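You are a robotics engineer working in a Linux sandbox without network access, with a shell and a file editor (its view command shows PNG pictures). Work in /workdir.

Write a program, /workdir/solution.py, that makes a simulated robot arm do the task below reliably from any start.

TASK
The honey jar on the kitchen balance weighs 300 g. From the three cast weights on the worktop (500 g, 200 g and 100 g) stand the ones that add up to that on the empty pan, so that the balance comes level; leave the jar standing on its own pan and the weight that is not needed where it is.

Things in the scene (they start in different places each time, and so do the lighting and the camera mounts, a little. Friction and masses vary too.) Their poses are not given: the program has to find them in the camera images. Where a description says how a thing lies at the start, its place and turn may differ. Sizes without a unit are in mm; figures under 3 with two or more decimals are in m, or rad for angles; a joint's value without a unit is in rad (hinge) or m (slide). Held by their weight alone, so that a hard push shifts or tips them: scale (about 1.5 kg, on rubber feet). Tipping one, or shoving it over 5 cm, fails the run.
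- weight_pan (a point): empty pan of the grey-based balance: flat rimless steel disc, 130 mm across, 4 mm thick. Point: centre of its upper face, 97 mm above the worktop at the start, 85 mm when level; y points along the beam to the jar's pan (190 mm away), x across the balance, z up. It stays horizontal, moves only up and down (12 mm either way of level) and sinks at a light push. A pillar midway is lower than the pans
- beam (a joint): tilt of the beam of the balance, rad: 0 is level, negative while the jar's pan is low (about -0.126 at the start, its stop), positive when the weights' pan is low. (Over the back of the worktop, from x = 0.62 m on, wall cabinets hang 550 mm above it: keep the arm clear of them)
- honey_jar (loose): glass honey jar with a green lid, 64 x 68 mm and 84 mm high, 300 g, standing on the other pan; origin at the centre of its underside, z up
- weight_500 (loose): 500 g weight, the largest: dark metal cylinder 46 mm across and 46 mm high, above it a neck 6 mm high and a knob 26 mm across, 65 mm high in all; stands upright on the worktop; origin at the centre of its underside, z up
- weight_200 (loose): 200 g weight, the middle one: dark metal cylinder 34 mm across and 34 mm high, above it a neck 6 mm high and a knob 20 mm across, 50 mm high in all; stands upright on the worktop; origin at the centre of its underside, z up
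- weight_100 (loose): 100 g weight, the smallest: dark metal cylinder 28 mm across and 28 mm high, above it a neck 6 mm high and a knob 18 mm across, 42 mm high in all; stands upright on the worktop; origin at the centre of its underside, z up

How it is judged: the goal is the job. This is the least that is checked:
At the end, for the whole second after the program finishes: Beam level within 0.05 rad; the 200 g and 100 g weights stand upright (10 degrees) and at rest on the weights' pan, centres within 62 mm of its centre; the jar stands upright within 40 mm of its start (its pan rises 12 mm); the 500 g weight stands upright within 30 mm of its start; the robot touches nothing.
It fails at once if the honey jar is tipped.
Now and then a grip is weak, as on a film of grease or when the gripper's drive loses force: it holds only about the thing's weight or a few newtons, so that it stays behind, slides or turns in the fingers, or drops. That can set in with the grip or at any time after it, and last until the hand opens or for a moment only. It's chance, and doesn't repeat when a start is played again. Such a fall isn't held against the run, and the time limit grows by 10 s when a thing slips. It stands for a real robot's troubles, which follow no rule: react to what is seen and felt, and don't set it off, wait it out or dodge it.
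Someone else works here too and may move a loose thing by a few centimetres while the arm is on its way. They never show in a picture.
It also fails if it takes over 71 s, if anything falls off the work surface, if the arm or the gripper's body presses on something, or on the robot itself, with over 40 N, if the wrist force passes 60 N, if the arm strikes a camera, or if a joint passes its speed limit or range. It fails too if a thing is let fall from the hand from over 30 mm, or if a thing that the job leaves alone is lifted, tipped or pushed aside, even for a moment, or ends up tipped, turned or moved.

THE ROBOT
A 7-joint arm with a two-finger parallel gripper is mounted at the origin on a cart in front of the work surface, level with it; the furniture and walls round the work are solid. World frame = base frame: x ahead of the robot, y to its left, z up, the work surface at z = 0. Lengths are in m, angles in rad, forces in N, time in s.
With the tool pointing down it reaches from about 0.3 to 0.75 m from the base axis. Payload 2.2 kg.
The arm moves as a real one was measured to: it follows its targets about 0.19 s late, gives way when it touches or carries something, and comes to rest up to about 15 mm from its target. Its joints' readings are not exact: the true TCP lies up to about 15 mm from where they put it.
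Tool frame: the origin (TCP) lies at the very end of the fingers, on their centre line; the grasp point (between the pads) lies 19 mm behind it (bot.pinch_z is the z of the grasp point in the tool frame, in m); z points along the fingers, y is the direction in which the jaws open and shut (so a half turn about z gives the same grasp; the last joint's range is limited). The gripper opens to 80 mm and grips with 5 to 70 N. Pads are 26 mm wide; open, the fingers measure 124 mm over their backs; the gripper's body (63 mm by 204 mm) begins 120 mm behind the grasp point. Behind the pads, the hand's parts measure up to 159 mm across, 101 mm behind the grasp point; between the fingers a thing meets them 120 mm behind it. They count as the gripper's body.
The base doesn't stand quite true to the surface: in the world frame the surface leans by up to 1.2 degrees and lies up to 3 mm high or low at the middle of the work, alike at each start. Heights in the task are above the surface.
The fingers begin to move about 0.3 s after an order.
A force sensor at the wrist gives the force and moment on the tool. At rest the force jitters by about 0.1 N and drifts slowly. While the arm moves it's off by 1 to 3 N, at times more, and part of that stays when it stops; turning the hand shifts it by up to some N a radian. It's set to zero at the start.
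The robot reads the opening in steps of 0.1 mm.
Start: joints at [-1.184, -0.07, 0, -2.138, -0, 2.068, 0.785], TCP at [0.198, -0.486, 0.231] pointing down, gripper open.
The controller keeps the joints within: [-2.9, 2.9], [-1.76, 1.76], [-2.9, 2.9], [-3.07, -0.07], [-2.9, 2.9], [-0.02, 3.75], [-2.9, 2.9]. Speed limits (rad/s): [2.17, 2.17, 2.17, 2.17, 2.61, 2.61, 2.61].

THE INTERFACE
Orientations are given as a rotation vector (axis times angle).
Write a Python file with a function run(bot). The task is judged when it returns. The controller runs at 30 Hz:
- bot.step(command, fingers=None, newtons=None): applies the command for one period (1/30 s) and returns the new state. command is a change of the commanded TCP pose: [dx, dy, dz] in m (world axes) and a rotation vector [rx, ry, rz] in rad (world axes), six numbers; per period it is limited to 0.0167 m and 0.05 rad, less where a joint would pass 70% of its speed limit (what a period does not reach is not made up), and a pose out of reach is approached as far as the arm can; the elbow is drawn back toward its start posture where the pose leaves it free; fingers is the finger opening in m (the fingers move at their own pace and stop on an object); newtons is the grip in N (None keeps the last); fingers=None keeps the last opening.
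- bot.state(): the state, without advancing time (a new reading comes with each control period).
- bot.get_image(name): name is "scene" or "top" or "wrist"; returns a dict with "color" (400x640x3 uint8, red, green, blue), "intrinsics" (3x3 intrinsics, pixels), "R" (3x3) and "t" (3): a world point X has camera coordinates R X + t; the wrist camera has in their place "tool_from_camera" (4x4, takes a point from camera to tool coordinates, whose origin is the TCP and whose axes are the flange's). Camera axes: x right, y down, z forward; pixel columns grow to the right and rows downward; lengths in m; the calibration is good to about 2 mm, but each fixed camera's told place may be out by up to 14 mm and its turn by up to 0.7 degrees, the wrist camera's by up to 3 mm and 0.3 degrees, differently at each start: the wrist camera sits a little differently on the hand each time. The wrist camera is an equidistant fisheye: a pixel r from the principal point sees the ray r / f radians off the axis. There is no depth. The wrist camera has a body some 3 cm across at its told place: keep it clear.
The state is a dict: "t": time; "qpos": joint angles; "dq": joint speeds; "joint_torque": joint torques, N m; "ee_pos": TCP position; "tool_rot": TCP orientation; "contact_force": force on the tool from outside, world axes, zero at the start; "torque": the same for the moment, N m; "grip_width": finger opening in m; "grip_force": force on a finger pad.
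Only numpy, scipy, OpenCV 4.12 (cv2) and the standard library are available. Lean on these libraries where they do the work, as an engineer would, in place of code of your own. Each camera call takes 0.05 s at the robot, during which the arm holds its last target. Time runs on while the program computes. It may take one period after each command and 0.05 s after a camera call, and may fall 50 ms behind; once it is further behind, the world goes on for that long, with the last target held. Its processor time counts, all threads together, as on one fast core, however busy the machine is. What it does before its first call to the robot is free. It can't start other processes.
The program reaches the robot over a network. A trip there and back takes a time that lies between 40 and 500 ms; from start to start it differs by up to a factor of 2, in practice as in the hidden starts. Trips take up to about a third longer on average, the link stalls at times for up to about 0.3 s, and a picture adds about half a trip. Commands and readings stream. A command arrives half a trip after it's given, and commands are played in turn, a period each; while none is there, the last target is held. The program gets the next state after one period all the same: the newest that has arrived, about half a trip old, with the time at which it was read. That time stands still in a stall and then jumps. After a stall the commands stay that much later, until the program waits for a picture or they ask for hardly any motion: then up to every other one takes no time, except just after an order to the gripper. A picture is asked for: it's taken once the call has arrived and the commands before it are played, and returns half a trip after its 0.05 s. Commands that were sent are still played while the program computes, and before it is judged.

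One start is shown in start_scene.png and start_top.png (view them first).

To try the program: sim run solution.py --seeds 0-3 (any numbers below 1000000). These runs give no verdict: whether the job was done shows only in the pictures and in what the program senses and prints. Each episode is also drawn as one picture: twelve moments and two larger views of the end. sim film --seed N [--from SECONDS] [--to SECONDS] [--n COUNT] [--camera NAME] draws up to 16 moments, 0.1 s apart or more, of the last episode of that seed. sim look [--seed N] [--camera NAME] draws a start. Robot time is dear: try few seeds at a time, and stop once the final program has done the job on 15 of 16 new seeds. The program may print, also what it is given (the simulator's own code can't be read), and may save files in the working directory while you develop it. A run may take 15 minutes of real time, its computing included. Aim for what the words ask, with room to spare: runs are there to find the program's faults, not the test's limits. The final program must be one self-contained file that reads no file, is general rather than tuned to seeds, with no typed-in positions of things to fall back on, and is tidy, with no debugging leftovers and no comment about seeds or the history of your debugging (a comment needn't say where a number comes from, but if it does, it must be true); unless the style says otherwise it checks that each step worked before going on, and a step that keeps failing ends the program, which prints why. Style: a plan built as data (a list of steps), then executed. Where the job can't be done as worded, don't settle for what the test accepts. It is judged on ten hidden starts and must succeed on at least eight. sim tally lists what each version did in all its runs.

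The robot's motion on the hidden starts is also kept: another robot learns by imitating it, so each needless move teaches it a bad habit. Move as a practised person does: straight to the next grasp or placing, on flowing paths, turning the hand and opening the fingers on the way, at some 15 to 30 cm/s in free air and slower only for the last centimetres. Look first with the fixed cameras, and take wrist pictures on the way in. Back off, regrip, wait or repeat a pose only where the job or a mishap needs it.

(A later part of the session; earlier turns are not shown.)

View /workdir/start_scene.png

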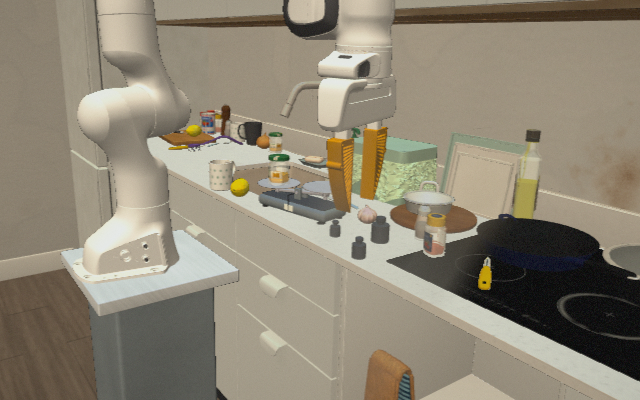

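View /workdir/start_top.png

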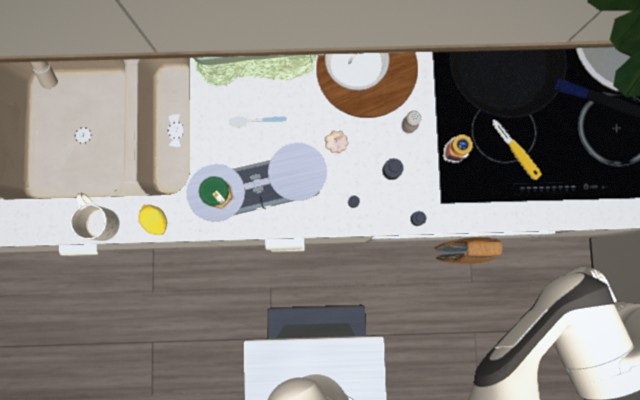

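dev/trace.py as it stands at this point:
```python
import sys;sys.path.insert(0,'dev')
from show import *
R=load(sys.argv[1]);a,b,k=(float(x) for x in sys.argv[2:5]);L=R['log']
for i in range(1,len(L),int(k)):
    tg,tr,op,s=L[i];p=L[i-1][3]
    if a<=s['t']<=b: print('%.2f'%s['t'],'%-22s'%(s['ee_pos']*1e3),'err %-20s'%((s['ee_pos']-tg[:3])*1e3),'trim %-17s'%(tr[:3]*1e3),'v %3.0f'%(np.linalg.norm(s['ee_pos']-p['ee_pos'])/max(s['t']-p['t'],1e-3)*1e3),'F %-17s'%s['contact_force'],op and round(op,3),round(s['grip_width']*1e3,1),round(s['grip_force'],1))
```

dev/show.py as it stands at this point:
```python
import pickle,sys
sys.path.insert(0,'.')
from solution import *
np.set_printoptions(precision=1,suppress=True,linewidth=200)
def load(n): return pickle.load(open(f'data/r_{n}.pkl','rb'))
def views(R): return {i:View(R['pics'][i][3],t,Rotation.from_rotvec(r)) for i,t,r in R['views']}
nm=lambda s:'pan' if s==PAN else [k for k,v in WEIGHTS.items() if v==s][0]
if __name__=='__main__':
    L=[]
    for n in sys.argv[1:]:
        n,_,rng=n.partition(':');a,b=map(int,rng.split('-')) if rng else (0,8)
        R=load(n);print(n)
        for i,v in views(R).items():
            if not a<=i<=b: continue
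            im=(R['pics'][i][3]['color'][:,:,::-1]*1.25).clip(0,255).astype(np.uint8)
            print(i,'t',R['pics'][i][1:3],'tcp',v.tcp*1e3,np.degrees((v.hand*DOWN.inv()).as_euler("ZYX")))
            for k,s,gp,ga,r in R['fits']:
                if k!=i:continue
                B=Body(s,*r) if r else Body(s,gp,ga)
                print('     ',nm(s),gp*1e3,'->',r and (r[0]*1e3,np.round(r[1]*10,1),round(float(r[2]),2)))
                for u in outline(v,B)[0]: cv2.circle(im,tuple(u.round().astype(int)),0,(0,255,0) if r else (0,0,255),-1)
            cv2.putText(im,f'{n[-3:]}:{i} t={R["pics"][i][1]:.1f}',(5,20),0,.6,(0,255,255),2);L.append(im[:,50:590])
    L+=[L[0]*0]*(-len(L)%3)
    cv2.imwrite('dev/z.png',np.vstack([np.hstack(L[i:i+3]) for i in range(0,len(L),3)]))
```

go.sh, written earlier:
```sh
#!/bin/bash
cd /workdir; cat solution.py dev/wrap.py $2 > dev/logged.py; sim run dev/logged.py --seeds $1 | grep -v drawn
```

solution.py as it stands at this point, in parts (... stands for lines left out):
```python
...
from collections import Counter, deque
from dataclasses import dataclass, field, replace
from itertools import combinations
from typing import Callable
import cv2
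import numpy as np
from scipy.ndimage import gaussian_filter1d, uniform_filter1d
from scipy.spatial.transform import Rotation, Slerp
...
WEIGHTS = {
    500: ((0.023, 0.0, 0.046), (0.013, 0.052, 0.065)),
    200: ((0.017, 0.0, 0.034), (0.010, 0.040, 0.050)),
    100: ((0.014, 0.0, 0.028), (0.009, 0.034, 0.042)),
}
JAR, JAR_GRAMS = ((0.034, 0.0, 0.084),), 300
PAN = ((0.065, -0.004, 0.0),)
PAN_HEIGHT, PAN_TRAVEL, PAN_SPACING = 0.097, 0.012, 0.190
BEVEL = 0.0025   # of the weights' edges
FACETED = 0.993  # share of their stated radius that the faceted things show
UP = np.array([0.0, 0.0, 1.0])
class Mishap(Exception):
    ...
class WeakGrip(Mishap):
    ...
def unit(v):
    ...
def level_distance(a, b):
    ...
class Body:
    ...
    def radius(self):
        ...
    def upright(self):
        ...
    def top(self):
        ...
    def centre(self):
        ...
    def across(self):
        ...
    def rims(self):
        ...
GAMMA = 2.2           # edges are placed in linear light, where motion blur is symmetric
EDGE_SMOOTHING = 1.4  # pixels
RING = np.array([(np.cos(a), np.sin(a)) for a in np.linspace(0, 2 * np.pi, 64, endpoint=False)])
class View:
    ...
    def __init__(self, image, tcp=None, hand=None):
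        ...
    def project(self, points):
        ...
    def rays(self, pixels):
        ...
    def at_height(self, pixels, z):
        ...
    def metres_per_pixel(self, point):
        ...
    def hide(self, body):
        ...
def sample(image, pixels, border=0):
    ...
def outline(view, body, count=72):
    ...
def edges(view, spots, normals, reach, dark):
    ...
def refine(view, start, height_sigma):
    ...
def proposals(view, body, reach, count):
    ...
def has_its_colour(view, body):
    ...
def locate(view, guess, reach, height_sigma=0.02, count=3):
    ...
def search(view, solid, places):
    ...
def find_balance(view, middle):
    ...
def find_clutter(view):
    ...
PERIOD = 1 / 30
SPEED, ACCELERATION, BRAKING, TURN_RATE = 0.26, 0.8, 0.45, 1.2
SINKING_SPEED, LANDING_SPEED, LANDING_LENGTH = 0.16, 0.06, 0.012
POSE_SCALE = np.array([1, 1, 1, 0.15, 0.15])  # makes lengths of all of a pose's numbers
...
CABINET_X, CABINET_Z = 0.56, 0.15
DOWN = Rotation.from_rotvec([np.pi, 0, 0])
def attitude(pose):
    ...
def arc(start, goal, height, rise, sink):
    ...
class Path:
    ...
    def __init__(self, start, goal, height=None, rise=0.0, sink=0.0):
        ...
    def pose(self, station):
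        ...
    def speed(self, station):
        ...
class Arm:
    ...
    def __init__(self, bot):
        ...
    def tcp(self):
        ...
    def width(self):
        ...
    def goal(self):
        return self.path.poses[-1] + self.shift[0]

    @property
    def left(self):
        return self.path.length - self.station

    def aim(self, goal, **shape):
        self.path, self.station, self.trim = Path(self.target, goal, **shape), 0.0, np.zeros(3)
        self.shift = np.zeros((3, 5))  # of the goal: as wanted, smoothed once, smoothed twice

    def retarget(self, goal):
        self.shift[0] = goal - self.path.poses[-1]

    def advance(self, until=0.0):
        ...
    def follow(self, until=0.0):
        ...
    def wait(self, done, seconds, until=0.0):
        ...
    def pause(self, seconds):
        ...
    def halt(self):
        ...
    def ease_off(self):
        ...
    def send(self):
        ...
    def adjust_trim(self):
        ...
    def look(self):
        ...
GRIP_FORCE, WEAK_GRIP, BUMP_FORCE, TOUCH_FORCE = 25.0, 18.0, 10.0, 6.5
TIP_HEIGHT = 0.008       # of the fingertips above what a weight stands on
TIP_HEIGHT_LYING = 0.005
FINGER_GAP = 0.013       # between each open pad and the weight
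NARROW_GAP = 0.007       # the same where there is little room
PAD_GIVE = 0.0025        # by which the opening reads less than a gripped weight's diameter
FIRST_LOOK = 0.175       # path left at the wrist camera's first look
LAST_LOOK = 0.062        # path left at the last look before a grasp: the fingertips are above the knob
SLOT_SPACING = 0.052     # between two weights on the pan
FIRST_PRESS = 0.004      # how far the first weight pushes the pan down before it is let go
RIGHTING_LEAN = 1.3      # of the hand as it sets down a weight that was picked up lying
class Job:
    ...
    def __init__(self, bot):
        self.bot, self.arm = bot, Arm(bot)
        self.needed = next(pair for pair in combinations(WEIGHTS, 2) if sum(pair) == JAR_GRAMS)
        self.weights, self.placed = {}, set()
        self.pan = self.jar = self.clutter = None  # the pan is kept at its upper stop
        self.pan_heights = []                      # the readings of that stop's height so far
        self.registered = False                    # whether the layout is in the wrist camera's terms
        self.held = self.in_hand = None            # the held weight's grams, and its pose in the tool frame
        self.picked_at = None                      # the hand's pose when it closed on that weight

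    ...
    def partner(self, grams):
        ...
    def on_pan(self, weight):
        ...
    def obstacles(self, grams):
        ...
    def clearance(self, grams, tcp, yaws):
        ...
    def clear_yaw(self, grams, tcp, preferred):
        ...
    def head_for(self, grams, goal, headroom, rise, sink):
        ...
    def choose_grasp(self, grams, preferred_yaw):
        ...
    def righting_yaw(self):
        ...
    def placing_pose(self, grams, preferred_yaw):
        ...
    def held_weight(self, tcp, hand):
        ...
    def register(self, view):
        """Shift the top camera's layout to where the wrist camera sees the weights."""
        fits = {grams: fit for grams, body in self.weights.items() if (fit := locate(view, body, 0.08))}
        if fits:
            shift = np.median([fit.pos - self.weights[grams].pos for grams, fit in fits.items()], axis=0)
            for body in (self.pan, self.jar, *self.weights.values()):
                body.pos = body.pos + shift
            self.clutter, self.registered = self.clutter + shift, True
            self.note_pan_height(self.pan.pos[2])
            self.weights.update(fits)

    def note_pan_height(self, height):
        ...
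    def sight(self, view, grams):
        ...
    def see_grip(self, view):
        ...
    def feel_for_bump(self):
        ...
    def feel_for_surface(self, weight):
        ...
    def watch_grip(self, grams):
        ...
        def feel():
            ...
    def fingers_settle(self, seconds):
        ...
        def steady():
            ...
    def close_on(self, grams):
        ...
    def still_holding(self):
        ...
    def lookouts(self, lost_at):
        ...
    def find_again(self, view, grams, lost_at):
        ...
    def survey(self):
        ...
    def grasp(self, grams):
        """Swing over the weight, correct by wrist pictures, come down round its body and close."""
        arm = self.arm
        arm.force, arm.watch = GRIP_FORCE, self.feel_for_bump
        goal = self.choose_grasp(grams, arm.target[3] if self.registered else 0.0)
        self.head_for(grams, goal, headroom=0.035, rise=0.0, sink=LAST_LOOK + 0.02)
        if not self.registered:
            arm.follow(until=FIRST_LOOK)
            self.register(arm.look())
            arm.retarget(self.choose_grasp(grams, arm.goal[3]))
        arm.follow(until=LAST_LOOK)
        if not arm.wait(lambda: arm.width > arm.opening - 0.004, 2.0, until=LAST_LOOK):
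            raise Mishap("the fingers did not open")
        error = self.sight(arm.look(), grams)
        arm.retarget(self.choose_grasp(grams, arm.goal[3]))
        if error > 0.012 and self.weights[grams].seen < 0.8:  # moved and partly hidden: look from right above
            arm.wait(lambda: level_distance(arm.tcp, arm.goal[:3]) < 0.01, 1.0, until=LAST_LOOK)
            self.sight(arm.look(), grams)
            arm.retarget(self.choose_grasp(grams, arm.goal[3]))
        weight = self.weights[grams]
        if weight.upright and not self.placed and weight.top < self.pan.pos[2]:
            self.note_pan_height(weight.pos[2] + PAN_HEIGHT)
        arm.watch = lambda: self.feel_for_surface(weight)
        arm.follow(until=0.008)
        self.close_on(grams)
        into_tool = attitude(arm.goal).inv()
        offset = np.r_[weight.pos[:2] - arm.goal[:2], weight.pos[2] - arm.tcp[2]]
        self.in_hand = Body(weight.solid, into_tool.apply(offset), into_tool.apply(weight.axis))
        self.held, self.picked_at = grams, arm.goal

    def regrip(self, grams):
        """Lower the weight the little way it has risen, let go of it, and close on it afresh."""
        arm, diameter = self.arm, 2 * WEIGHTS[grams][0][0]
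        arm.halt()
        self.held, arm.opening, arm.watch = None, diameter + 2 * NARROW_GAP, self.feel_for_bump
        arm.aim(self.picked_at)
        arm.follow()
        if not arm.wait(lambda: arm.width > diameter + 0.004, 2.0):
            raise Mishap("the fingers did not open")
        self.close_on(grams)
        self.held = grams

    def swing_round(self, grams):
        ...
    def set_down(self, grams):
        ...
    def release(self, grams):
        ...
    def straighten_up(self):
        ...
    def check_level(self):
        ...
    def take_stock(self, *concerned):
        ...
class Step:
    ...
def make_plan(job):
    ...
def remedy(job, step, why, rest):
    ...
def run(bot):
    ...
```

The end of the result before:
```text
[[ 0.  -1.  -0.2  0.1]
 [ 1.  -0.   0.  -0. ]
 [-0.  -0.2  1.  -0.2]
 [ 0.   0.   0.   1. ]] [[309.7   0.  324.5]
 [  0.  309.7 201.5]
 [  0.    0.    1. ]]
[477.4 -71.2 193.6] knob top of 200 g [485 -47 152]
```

```bash
cd /workdir && sed -i 's/> 19/> 22/' dev/weak.py && dev/go.sh 28-29 dev/weak.py
```

```text
seed 28: ran (17.32 s, 0.08 s of it while the program computed)
  peaks (forces smoothed over 0.04 s; joint_speed as a share of its limit): {'wrist_N': 3.78, 'joint_speed': 0.57}
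  printed:
    set down 200 g: the grip on the 200 g weight is weak
    set down 100 g: the grip on the 100 g weight is weak
    Balanced: the pan has sunk by 12 mm and is at rest.
    log 21798097
seed 29: ran (17.82 s, 0.15 s of it while the program computed)
  peaks (forces smoothed over 0.04 s; joint_speed as a share of its limit): {'wrist_N': 4.9, 'joint_speed': 0.58}
  printed:
    set down 200 g: the grip on the 200 g weight is weak
    set down 100 g: the grip on the 100 g weight is weak
    Balanced: the pan has sunk by 11 mm and is at rest.
    log 21799854
2 run
```

```bash
cd /workdir && python3 dev/trace.py 21799854 3.7 6.0 2; python3 - <<'E'
import pickle,numpy as np
for n in ['21798097','21799854']:
    L=pickle.load(open(f'data/r_{n}.pkl','rb'))['log']
    print(sorted({round(s['grip_width']*1e3,1) for tg,tr,op,s in L if op==0.0 and s['grip_force']>24.7}))
E
```

```text
3.70 [ 505.2 -170.8   14.9] err [-1.1  0.2  0.5]     trim [ 8.6 -4.5  0.6]  v  31 F [-0.8  0.4 -0.2]  0.0 57.9 0.0
3.77 [ 506.2 -170.9   14.1] err [-0.1  0.1 -0.3]     trim [ 8.7 -4.5  0.6]  v  16 F [-0.5  0.6 -0.2]  0.0 52.3 0.0
3.83 [ 507.1 -171.2   14.3] err [ 0.8 -0.3 -0.2]     trim [ 8.6 -4.5  0.7]  v  17 F [-0.2  0.4  0. ]  0.0 45.9 0.0
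3.90 [ 508.1 -171.5   14.7] err [ 1.8 -0.5  0.3]     trim [ 8.4 -4.4  0.6]  v  17 F [-0.3  0.6  0.1]  0.0 39.3 0.0
3.97 [ 508.7 -171.6   15. ] err [ 2.4 -0.6  0.6]     trim [ 8.1 -4.3  0.6]  v   8 F [-0.5  0.4 -1.1]  0.0 32.7 4.6
4.03 [ 508.8 -171.8   15. ] err [ 2.5 -0.8  0.6]     trim [ 7.8 -4.2  0.5]  v   3 F [-0.5  0.5  0.6]  0.0 31.4 25.0
4.10 [ 508.9 -171.9   15. ] err [ 2.6 -0.9 -0.6]     trim [-0.2  0.1 -0. ]  v   1 F [ 0.2  0.3 -0.4]  0.0 32.5 5.0
4.17 [ 508.8 -172.    14.9] err [ 2.5 -1.   0.1]     trim [-0.2  0.1 -0. ]  v   2 F [-0.   0.9  0.6]  0.048 32.5 5.0
4.23 [ 508.9 -172.    14.9] err [ 2.6 -1.   0.4]     trim [-0.5  0.2 -0.1]  v   1 F [-0.7  0.9  2.6]  0.048 31.4 25.0
4.30 [ 508.8 -172.    14.8] err [ 2.5 -1.   0.4]     trim [-0.8  0.3 -0.1]  v   1 F [-0.   0.5  2.5]  0.048 31.4 25.0
4.37 [ 508.8 -172.    14.8] err [ 2.5 -1.   0.4]     trim [-1.2  0.5 -0.1]  v   1 F [-0.5  0.7  3.5]  0.048 31.4 25.0
4.43 [ 508.8 -172.    14.8] err [ 2.5 -1.   0.4]     trim [-1.5  0.6 -0.1]  v   1 F [-0.5  0.7  3.6]  0.048 31.4 25.0
4.50 [ 508.8 -172.    14.8] err [ 2.5 -1.   0.4]     trim [-1.9  0.7 -0.1]  v   1 F [-0.4  0.7  3.5]  0.048 31.4 25.0
4.57 [ 508.8 -171.9   14.8] err [ 2.5 -1.   0.3]     trim [-2.2  0.9 -0.1]  v   2 F [0.  0.5 2. ]     0.048 33.7 0.9
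4.63 [ 507.7 -171.9   13.9] err [ 1.4 -0.9 -0.5]     trim [-2.4  1.  -0.1]  v  28 F [-0.6  0.4 -0.2]  0.048 39.1 0.0
4.70 [ 506.  -171.8   12.7] err [-0.3 -0.8 -1.7]     trim [-2.4  1.1  0.1]  v  31 F [-0.5 -0.5 -0.6]  0.0 45.1 0.0
4.77 [ 504.7 -171.8   11.7] err [-1.6 -0.8 -2.7]     trim [-2.3  1.2  0.5]  v  23 F [-0.5 -0.2 -0.2]  0.0 47.2 0.0
4.83 [ 503.7 -171.8   11. ] err [-2.6 -0.8 -3.5]     trim [-1.9  1.3  0.9]  v  15 F [-0.5  0.3 -0. ]  0.0 47.8 0.0
4.90 [ 503.3 -171.7   10.6] err [-3.  -0.7 -3.9]     trim [-1.6  1.4  1.4]  v   9 F [-0.4  0.2  0.3]  0.0 47.9 0.0
4.97 [ 503.2 -171.7   10.5] err [-3.1 -0.7 -4. ]     trim [-1.1  1.5  1.9]  v   2 F [-0.2  0.1  0.1]  0.0 48.0 0.0
5.03 [ 503.3 -171.5   10.4] err [-3.  -0.5 -4.1]     trim [-0.7  1.6  2.5]  v   2 F [-0.1  0.2  0. ]  0.0 47.6 0.0
5.10 [ 503.4 -171.2   10.4] err [-3.  -0.2 -4.1]     trim [-0.3  1.6  3. ]  v   3 F [-0.4  0.3  0.1]  0.0 43.3 0.0
5.17 [ 503.4 -170.9   10.3] err [-2.9  0.1 -4.1]     trim [0.  1.6 3.6]     v   4 F [-0.2  0.5 -0. ]  0.0 37.2 0.1
5.23 [ 503.7 -170.5   10.4] err [-2.6  0.5 -4.1]     trim [0.4 1.5 4.1]     v   4 F [-0.1  0.2 -0.6]  0.0 31.5 25.0
5.30 [ 503.7 -170.4   10.4] err [-2.7  0.5 -4.1]     trim [0.8 1.5 4.7]     v   1 F [ 0.   0.3 -1.2]  0.0 31.5 25.0
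5.37 [ 503.7 -170.4   10.4] err [-2.7  0.5 -7.4]     trim [ 0.4 -0.1  0.5]  v   1 F [ 0.1  0.3 -1.3]  0.0 31.5 25.0
5.43 [ 503.7 -170.4   10.4] err [ -2.6   0.6 -14.2]  trim [ 0.7 -0.1  1.1]  v   2 F [-0.1  0.4 -1.5]  0.0 31.5 25.0
5.50 [ 503.7 -170.4   10.4] err [ -2.7   0.5 -24.7]  trim [ 1.1 -0.2  1.6]  v   1 F [ 0.1  0.9 -0.7]  0.0 31.5 25.0
5.57 [ 503.7 -170.5   10.5] err [ -2.6   0.5 -38.6]  trim [ 1.4 -0.3  2.1]  v   3 F [-0.   0.4 -2.5]  0.0 31.5 25.0
5.63 [ 504.1 -170.9   11.4] err [ -2.2   0.1 -54.7]  trim [ 1.7 -0.3  2.6]  v  22 F [-0.5  0.2 -3.4]  0.0 31.5 25.0
5.70 [ 505.8 -171.7   14.8] err [ -0.5  -1.6 -68.6]  trim [ 1.9 -0.3  2.8]  v  69 F [-0.5  0.4 -3.5]  0.0 31.5 25.0
5.77 [ 507.3 -172.5   21.6] err [  1.   -5.2 -78.9]  trim [ 1.6 -0.2  2.5]  v 120 F [ 0.3 -0.6 -3.1]  0.0 31.5 25.0
5.83 [ 508.4 -173.2   32.9] err [  2.1 -11.3 -83.8]  trim [ 1.3 -0.1  2. ]  v 187 F [ 0.1 -0.3 -3.6]  0.0 31.5 25.0
5.90 [ 509.8 -174.    48.4] err [  3.4 -19.9 -81.3]  trim [ 1.1 -0.1  1.6]  v 247 F [-0.3  0.7 -3.3]  0.0 31.5 25.0
5.97 [ 511.2 -173.9   66.7] err [  4.8 -29.6 -72.4]  trim [ 0.9 -0.1  1.3]  v 283 F [ 0.8 -0.2 -1.8]  0.0 31.5 25.0
[23.6, 25.0, 25.1, 31.5, 31.6]
[25.0, 25.2, 31.4, 31.5]
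```

```bash
cd /workdir && python3 - <<'E'
s=open('solution.py').read()
def rep(a,b):
    global s
    assert s.count(a)==1,a
    s=s.replace(a,b)
rep('''    def aim(self, goal, **shape):
        self.path, self.station, self.trim = Path(self.target, goal, **shape), 0.0, np.zeros(3)
''','''    def aim(self, goal, trim=(0.0, 0.0, 0.0), **shape):
        self.path, self.station, self.trim = Path(self.target, goal, **shape), 0.0, np.array(trim)
''')
rep('''        self.picked_at = None                      # the hand's pose when it closed on that weight
''','''        self.picked_at = self.picked_trim = None   # the arm's goal and trim when it closed on that weight
''')
rep("self.held, self.picked_at = grams, arm.goal\n","self.held, self.picked_at, self.picked_trim = grams, arm.goal, arm.trim.copy()\n")
rep("arm.aim(self.picked_at)\n","arm.aim(self.picked_at, self.picked_trim)\n")
open('solution.py','w').write(s)
E
dev/go.sh 30 dev/weak.py | tee /tmp/o; id=$(grep -o 'log [0-9]*' /tmp/o | cut -d' ' -f2); python3 dev/trace.py $id 3.5 5.8 4
```

```text
seed 30: ran (17.34 s, 0.09 s of it while the program computed)
  peaks (forces smoothed over 0.04 s; joint_speed as a share of its limit): {'wrist_N': 3.81, 'joint_speed': 0.31}
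  printed:
    set down 200 g: the grip on the 200 g weight is weak
    set down 100 g: the grip on the 100 g weight is weak
    Balanced: the pan has sunk by 8 mm and is at rest.
    log 21856039
1 run
3.51 [ 409.4 -145.5    8.4] err [-4.6  0.1  1.1]     trim [ 4.9 -3.   0.4]  v  31 F [ 0.2 -0.6 -0.5]  0.0 58.4 0.0
3.64 [ 411.4 -145.1    7.5] err [-2.7  0.4  0.2]     trim [ 5.9 -3.1  0.4]  v  19 F [-0.3 -0.1 -0.2]  0.0 46.8 0.0
3.77 [ 413.7 -145.1    8.5] err [-0.3  0.4  1.2]     trim [ 6.2 -3.2  0.2]  v  15 F [ 0.8 -1.2 -0.5]  0.0 33.6 2.0
3.91 [ 414.5 -145.3    8.6] err [0.4 0.3 0.1]        trim [-0.  -0.  -0.1]  v   4 F [-0.4 -0.2 -0.8]  0.0 32.9 3.7
4.04 [ 414.6 -145.4    8.6] err [0.5 0.2 1.3]        trim [ 6.1 -3.3 -0.3]  v   1 F [-0.1 -0.3  1.5]  0.048 31.6 24.9
4.17 [ 414.8 -145.6    8.7] err [ 0.8 -0.   1.4]     trim [ 5.9 -3.3 -0.3]  v   2 F [-0.4  0.1 -0.1]  0.048 31.6 24.9
4.31 [ 414.9 -145.7    8.7] err [ 0.8 -0.1  1.4]     trim [ 5.7 -3.3 -0.4]  v   1 F [-0.5  0.4  0.4]  0.048 31.9 19.1
4.43 [ 414.7 -145.8    8.4] err [ 0.6 -0.3  1.2]     trim [ 5.5 -3.3 -0.7]  v   3 F [-0.2 -0.1 -0. ]  0.0 40.9 0.0
4.58 [ 414.5 -146.4    8.3] err [ 0.4 -0.8  1.1]     trim [ 5.3 -3.1 -1. ]  v   3 F [ 0.1 -0.3 -0.1]  0.0 47.6 0.0
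4.71 [ 414.4 -146.6    8.2] err [ 0.3 -1.   1. ]     trim [ 5.3 -2.8 -1.2]  v   1 F [-0.2 -0.2 -0. ]  0.0 48.0 0.0
4.83 [ 414.2 -146.5    8.1] err [ 0.1 -1.   0.8]     trim [ 5.2 -2.6 -1.5]  v   2 F [-0.1 -0.2 -0.1]  0.0 44.6 0.0
4.97 [ 414.2 -146.4    7.8] err [ 0.1 -0.8  0.5]     trim [ 5.2 -2.3 -1.6]  v   3 F [-0.7  0.   3. ]  0.0 31.6 24.8
5.11 [ 414.3 -146.5    7.9] err [ 0.2 -0.9 -2.7]     trim [-0.   0.1 -0.1]  v   1 F [-0.6 -0.2  1.4]  0.0 31.6 24.9
5.24 [ 414.3 -146.4    7.9] err [  0.2  -0.9 -20.1]  trim [-0.1  0.4 -0.2]  v   1 F [-0.8 -0.4  2. ]  0.0 31.6 24.9
5.37 [ 414.9 -146.5    8.7] err [  0.9  -1.  -50.2]  trim [-0.2  0.6 -0.2]  v  19 F [-0.2  0.  -3.1]  0.0 31.6 24.9
5.50 [ 415.2 -146.9   17.3] err [ -0.8  -5.2 -75.9]  trim [-0.5  0.7 -0.1]  v 107 F [ 0.2  0.4 -4.9]  0.0 31.6 24.9
5.63 [ 415.5 -147.9   42.8] err [ -6.9 -19.4 -78.5]  trim [-0.3  0.5 -0.1]  v 242 F [-0.  -0.2 -4.2]  0.0 31.6 24.9
5.77 [ 419.7 -145.3   79.7] err [-13.1 -38.  -57. ]  trim [-0.2  0.3 -0.1]  v 292 F [ 0.2 -1.6 -3.1]  0.0 31.6 24.9
```

```bash
cd /workdir && python3 dev/show.py 21856039:1-14; cat dev/lid.py dev/lidm.py
```

```text
21856039
1 t (1.8083, 1.9583) tcp [ 342.2 -241.1  152. ] [4.9 1.3 0.3]
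      500 [ 519.8 -244.6    0. ] -> None
      200 [ 399.9 -141.6    0. ] -> (array([ 410.6, -140.4,   -1.3]), array([ 0., -0., 10.]), 1.0)
      100 [ 454.2 -210.4   -0. ] -> (array([ 468.9, -208.2,   -8.7]), array([ 0.,  0., 10.]), 0.99)
2 t (2.5167, 2.675) tcp [ 402.7 -146.1  100.3] [28.4  0.4 -0.1]
      200 [ 410.6 -140.4   -1.3] -> (array([ 414.1, -145.6,   -0.7]), array([-0.,  0., 10.]), 1.0)
      100 [ 468.9 -208.2   -8.7] -> (array([ 470. , -216.1,   -1.7]), array([ 0.,  0., 10.]), 1.0)
      500 [ 532.6 -242.9   -5. ] -> (array([ 536.7, -248.7,    3.1]), array([ 0.,  0., 10.]), 1.0)
3 t (6.075, 6.2083) tcp [444.5 -89.8 136.5] [29.1 -0.2 -0.9]
      200 [444.6 -89.9 127.2] -> None
      pan [452.  -17.1  94.1] -> (array([455.9, -18.1,  94.1]), array([ 0., -0., 10.]), 0.76)
4 t (7.7167, 7.8583) tcp [484.4 -16.4 117.2] [28.3 -0.1  0.5]
      200 [481.9 -16.3  90.1] -> (array([486.8, -13.5, 102.6]), array([-0.,  0., 10.]), 1.0)
5 t (9.225, 9.3583) tcp [ 465.6 -205.7   93.2] [12.4  0.4  0.3]
      100 [ 468.9 -208.2   -8.7] -> (array([ 468.6, -214.1,    3.8]), array([-0.,  0., 10.]), 1.0)
      500 [ 532.6 -242.9   -5. ] -> (array([ 535.3, -248.1,    4.2]), array([-0.,  0., 10.]), 1.0)
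6 t (13.0333, 13.1833) tcp [456.2 -93.3 137.1] [12.8  0.4 -0. ]
      100 [456.1 -93.3 128.2] -> None
      200 [486.8 -13.5 102.6] -> (array([482.8, -11.3,  98.1]), array([ 0.,  0., 10.]), 0.99)
      pan [455.9 -18.1  96.9] -> (array([454.2, -17.6,  96.9]), array([-0.,  0., 10.]), 0.75)
7 t (14.775, 14.9333) tcp [435.1 -25.6 118.1] [11.9  0.4 -0.2]
      100 [432.  -22.4  84.9] -> (array([431.2, -21.3,  91.5]), array([-0.,  0., 10.]), 1.0)
8 t (15.4583, 15.6083) tcp [434.  -24.1 173. ] [12.2 -0.2 -0.6]
      200 [482.8 -11.3  98.1] -> (array([486.5, -14.4,  88. ]), array([-0.,  0., 10.]), 1.0)
      100 [431.2 -21.3  91.5] -> (array([431. , -23.1,  88.1]), array([-0.,  0., 10.]), 1.0)
9 t (15.8083, 15.95) tcp [433.  -22.8 176.2] [12.3 -0.2 -0.6]
      200 [486.5 -14.4  88. ] -> (array([486.5, -14.5,  88.4]), array([-0.,  0., 10.]), 1.0)
      100 [431.  -23.1  88.1] -> (array([431.3, -23.2,  89.1]), array([-0.,  0., 10.]), 1.0)

_survey, _check = Job.survey, Job.check_level
def _sv(job):
    _survey(job); job.bot.get_image('scene'); _REC['jar'] = job.jar.pos.copy()
def _ck(job):
    _check(job); job.bot.get_image('scene'); job.arm.pause(.8); job.bot.get_image('scene')
Job.survey, Job.check_level = _sv, _ck
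import sys;sys.path.insert(0,'dev')
from show import *
T=[]
for n in sys.argv[1:]:
    R=load(n);P=[p[3] for p in R['pics'] if p[0]=='scene'];v=View(P[0]);c=v.project(R['jar']+.06*UP)[0].astype(int)
    C=[cv2.resize(p['color'][c[1]-30:c[1]+50,c[0]-35:c[0]+65],None,fx=8,fy=8,interpolation=cv2.INTER_CUBIC) for p in P]
    t=C[0][8*18:8*42,8*22:8*48];out=[]
    for k in C[1:]:
        m=cv2.minMaxLoc(cv2.matchTemplate(k[8*6:8*50,8*16:8*54],t,cv2.TM_CCOEFF_NORMED))
        out.append((round(float((12-m[3][1]/8)*v.metres_per_pixel(R['jar'])/.975*1e3),1),round(m[1],2)))
    print(n,'jar rise mm',out);T.append(cv2.resize(np.hstack(C[:2]),None,fx=.5,fy=.5)[:,:,::-1])
T+=[T[0]*0]*(len(T)%2)
cv2.imwrite('dev/z2.png',np.vstack([np.hstack(T[i:i+2]) for i in range(0,len(T),2)]))
```

```bash
cd /workdir && python3 - <<'E'
s=open('solution.py').read()
a='''            self.note_pan_height(self.pan.pos[2])
'''
assert s.count(a)==1
open('solution.py','w').write(s.replace(a,''))
E
awk 'length>120' solution.py; python3 -m pyflakes solution.py 2>&1 | head -3; md5sum solution.py; sim run solution.py --seeds 200-203
```

```text
5005efb0f08c870ce49749eb49ef1b91  solution.py
seed 200: ran (15.63 s, 0.11 s of it while the program computed)
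  peaks (forces smoothed over 0.04 s; joint_speed as a share of its limit): {'wrist_N': 3.8, 'joint_speed': 0.29}
  printed:
    Balanced: the pan has sunk by 12 mm and is at rest.
seed 201: ran (16.15 s, 0.08 s of it while the program computed)
  peaks (forces smoothed over 0.04 s; joint_speed as a share of its limit): {'wrist_N': 3.75, 'joint_speed': 0.39}
  printed:
    Balanced: the pan has sunk by 11 mm and is at rest.
seed 202: ran (15.35 s, 0.05 s of it while the program computed)
  peaks (forces smoothed over 0.04 s; joint_speed as a share of its limit): {'wrist_N': 3.8, 'joint_speed': 0.27}
  printed:
    Balanced: the pan has sunk by 13 mm and is at rest.
seed 203: ran (15.29 s, 0.08 s of it while the program computed)
  peaks (forces smoothed over 0.04 s; joint_speed as a share of its limit): {'wrist_N': 3.72, 'joint_speed': 0.32}; upsets: ['weight_200 was moved 23 mm at 1.9 s']
  printed:
    Balanced: the pan has sunk by 14 mm and is at rest.
seed 200 drawn, picture: /workdir/pics/film_51_200.png
seed 201 drawn, picture: /workdir/pics/film_51_201.png
seed 202 drawn, picture: /workdir/pics/film_51_202.png
seed 203 drawn, picture: /workdir/pics/film_51_203.png
4 run
```

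View /workdir/pics/film_51_203.png

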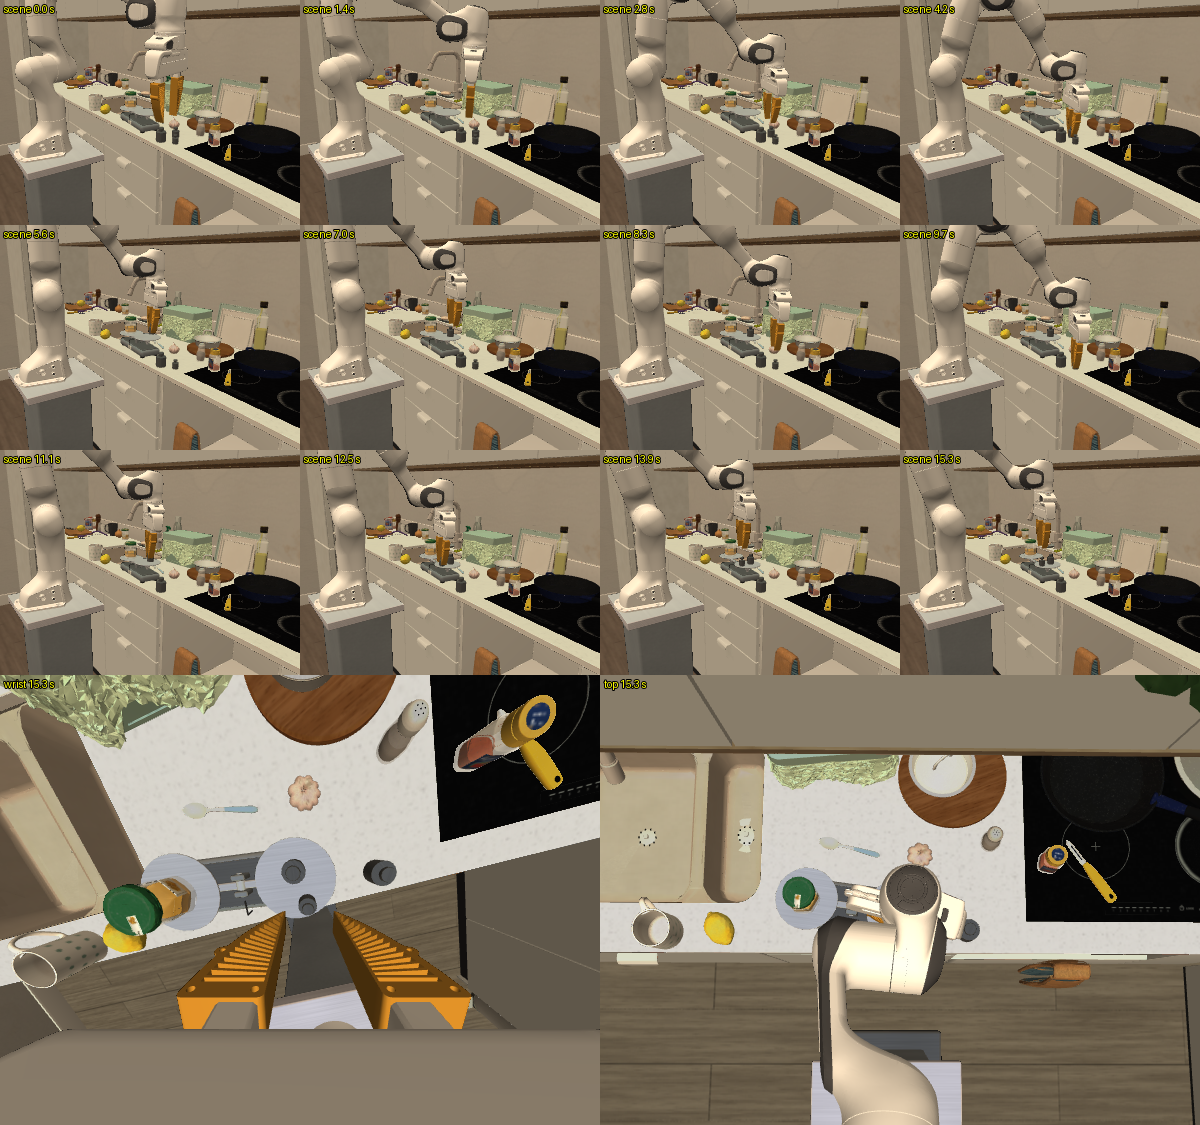

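```bash
cd /workdir && sim run solution.py --seeds 204-209 | grep -v drawn
```

```text
seed 204: ran (17.57 s, 0.07 s of it while the program computed)
  peaks (forces smoothed over 0.04 s; joint_speed as a share of its limit): {'wrist_N': 3.82, 'joint_speed': 0.4}
  printed:
    set down 100 g: the grip on the 100 g weight is weak
    Balanced: the pan has sunk by 13 mm and is at rest.
seed 205: ran (16.05 s, 0.05 s of it while the program computed)
  peaks (forces smoothed over 0.04 s; joint_speed as a share of its limit): {'wrist_N': 3.76, 'joint_speed': 0.27}; upsets: ['weight_200 was moved 21 mm at 1.4 s']
  printed:
    Balanced: the pan has sunk by 12 mm and is at rest.
seed 206: ran (16.1 s, 0.11 s of it while the program computed)
  peaks (forces smoothed over 0.04 s; joint_speed as a share of its limit): {'wrist_N': 4.53, 'joint_speed': 0.35}; upsets: ['weight_200 was moved 22 mm at 1.6 s']
  printed:
    Balanced: the pan has sunk by 13 mm and is at rest.
seed 207: ran (16.02 s, 0.08 s of it while the program computed)
  peaks (forces smoothed over 0.04 s; joint_speed as a share of its limit): {'wrist_N': 3.74, 'joint_speed': 0.39}; upsets: ['weight_200 was moved 16 mm at 1.2 s']
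  printed:
    Balanced: the pan has sunk by 13 mm and is at rest.
seed 208: ran (15.86 s, 0.05 s of it while the program computed)
  peaks (forces smoothed over 0.04 s; joint_speed as a share of its limit): {'wrist_N': 3.75, 'joint_speed': 0.26}
  printed:
    Balanced: the pan has sunk by 12 mm and is at rest.
seed 209: ran (15.65 s, 0.19 s of it while the program computed)
  peaks (forces smoothed over 0.04 s; joint_speed as a share of its limit): {'wrist_N': 3.77, 'joint_speed': 0.31}
  printed:
    Balanced: the pan has sunk by 14 mm and is at rest.
6 run
```

```bash
cd /workdir && sim run solution.py --seeds 210-215 | grep -v drawn; python3 - <<'E'
import cv2,glob,numpy as np
T=[]
for s in range(200,216):
    f=sorted(glob.glob(f'pics/film_*_{s}.png'))[-1]
    im=cv2.imread(f)[675:1125,0:600][90:330,80:500].copy();cv2.putText(im,str(s),(4,20),0,.7,(0,0,255),2);T.append(im)
cv2.imwrite('dev/ends.png',np.vstack([np.hstack(T[i:i+4]) for i in range(0,16,4)]))
E
sim tally | tail -9
```

View /workdir/dev/ends.png

```text
seed 210: ran (15.38 s, 0.1 s of it while the program computed)
  peaks (forces smoothed over 0.04 s; joint_speed as a share of its limit): {'wrist_N': 3.8, 'joint_speed': 0.4}; upsets: ['weight_200 was moved 23 mm at 1.7 s']
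  printed:
    Balanced: the pan has sunk by 12 mm and is at rest.
seed 211: ran (16.32 s, 0.1 s of it while the program computed)
  peaks (forces smoothed over 0.04 s; joint_speed as a share of its limit): {'wrist_N': 3.79, 'joint_speed': 0.43}; upsets: ['weight_200 was moved 22 mm at 1.9 s']
  printed:
    Balanced: the pan has sunk by 11 mm and is at rest.
seed 212: ran (14.91 s, 0.18 s of it while the program computed)
  peaks (forces smoothed over 0.04 s; joint_speed as a share of its limit): {'wrist_N': 3.83, 'joint_speed': 0.62}
  printed:
    Balanced: the pan has sunk by 14 mm and is at rest.
seed 213: ran (14.72 s, 0.09 s of it while the program computed)
  peaks (forces smoothed over 0.04 s; joint_speed as a share of its limit): {'wrist_N': 3.76, 'joint_speed': 0.56}
  printed:
    Balanced: the pan has sunk by 12 mm and is at rest.
seed 214: ran (18.11 s, 0.09 s of it while the program computed)
  peaks (forces smoothed over 0.04 s; joint_speed as a share of its limit): {'wrist_N': 3.74, 'joint_speed': 0.3}; upsets: ['weight_200 was moved 24 mm at 1.8 s']
  printed:
    set down 100 g: the grip on the 100 g weight is weak
    Balanced: the pan has sunk by 12 mm and is at rest.
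seed 215: ran (14.81 s, 0.09 s of it while the program computed)
  peaks (forces smoothed over 0.04 s; joint_speed as a share of its limit): {'wrist_N': 3.81, 'joint_speed': 0.39}; upsets: ['weight_200 was moved 25 mm at 1.2 s']
  printed:
    Balanced: the pan has sunk by 11 mm and is at rest.
6 run
version 10, dev/logged.py: 3 runs, on seeds 11-13; peak wrist force 14 N, highest fall 650 mm, largest shift of a thing to be left alone 12 mm
version 11, dev/logged.py: 8 runs, on seeds 14-21; peak wrist force 4 N, highest fall 1 mm, largest shift of a thing to be left alone 12 mm
version 12, dev/logged.py: 2 runs, on seeds 22-23; peak wrist force 4 N, highest fall 0 mm, largest shift of a thing to be left alone 12 mm
version 13, dev/logged.py: 1 runs, on seeds 24; peak wrist force 4 N, highest fall 0 mm, largest shift of a thing to be left alone 12 mm
version 14, dev/logged.py: 1 runs, on seeds 25; peak wrist force 4 N, highest fall 794 mm, largest shift of a thing to be left alone 3 mm
version 15, dev/logged.py: 2 runs, on seeds 26-27; peak wrist force 5 N, highest fall 1 mm, largest shift of a thing to be left alone 12 mm
version 16, dev/logged.py: 2 runs, on seeds 28-29; peak wrist force 5 N, highest fall 0 mm, largest shift of a thing to be left alone 12 mm
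version 17, dev/logged.py: 1 runs, on seeds 30; peak wrist force 4 N, highest fall 0 mm, largest shift of a thing to be left alone 12 mm
version 18, solution.py as it stands: 16 runs, on seeds 200-215; peak wrist force 4 N, highest fall 1 mm, largest shift of a thing to be left alone 12 mm
```

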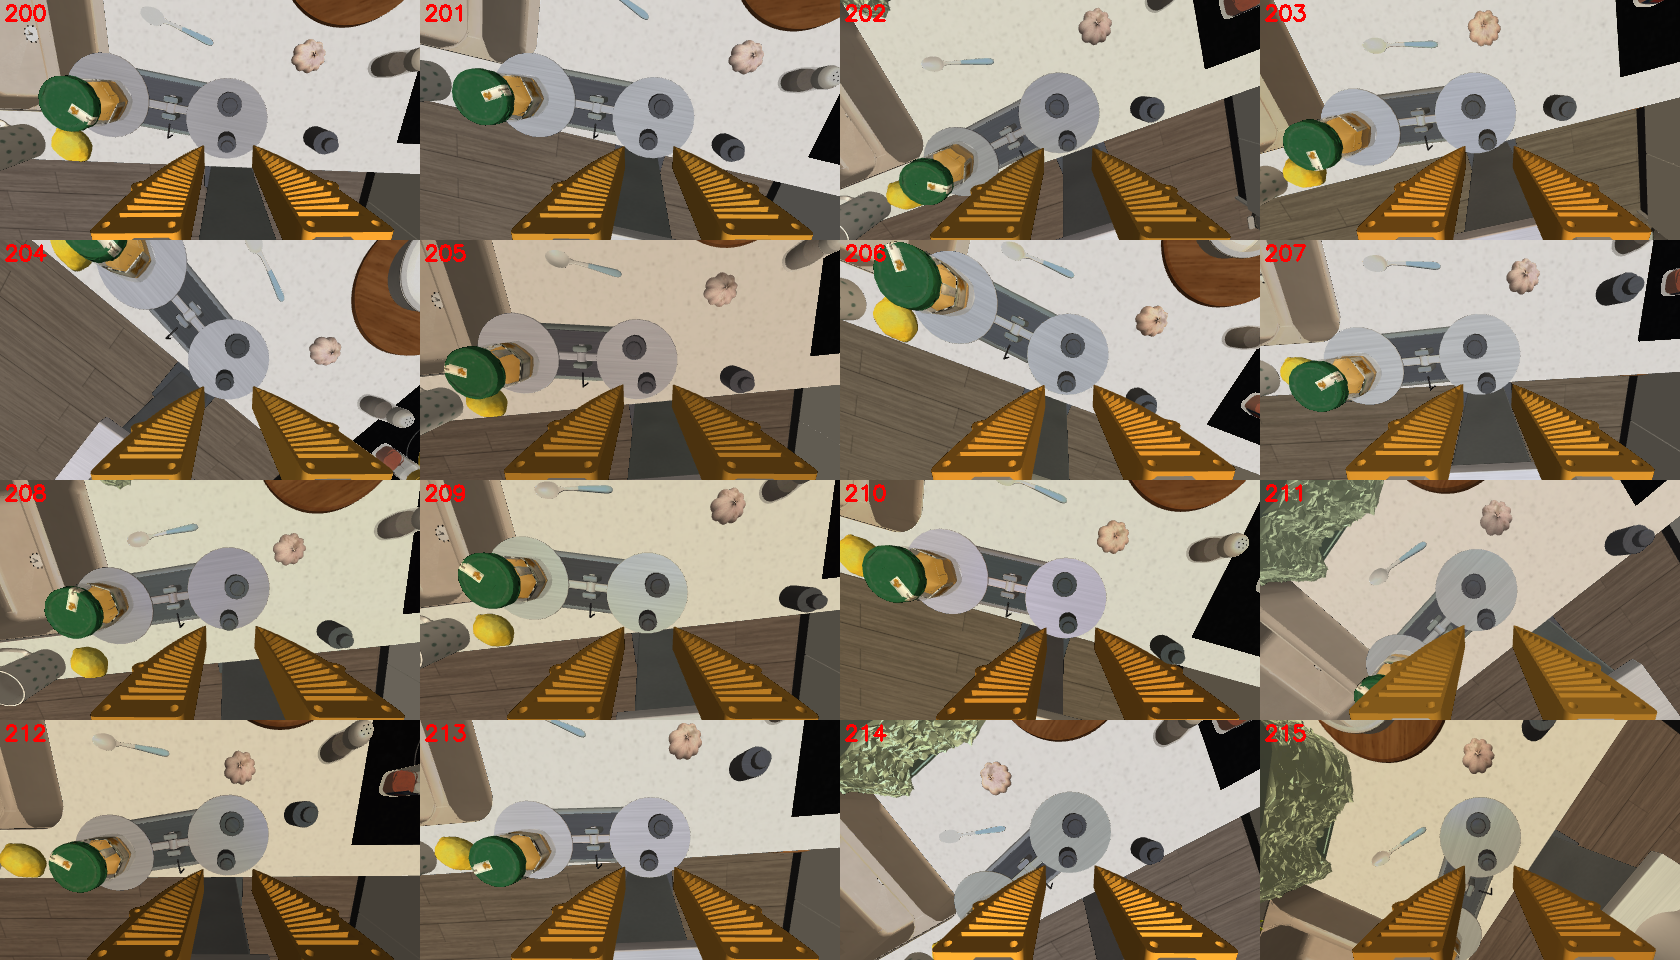

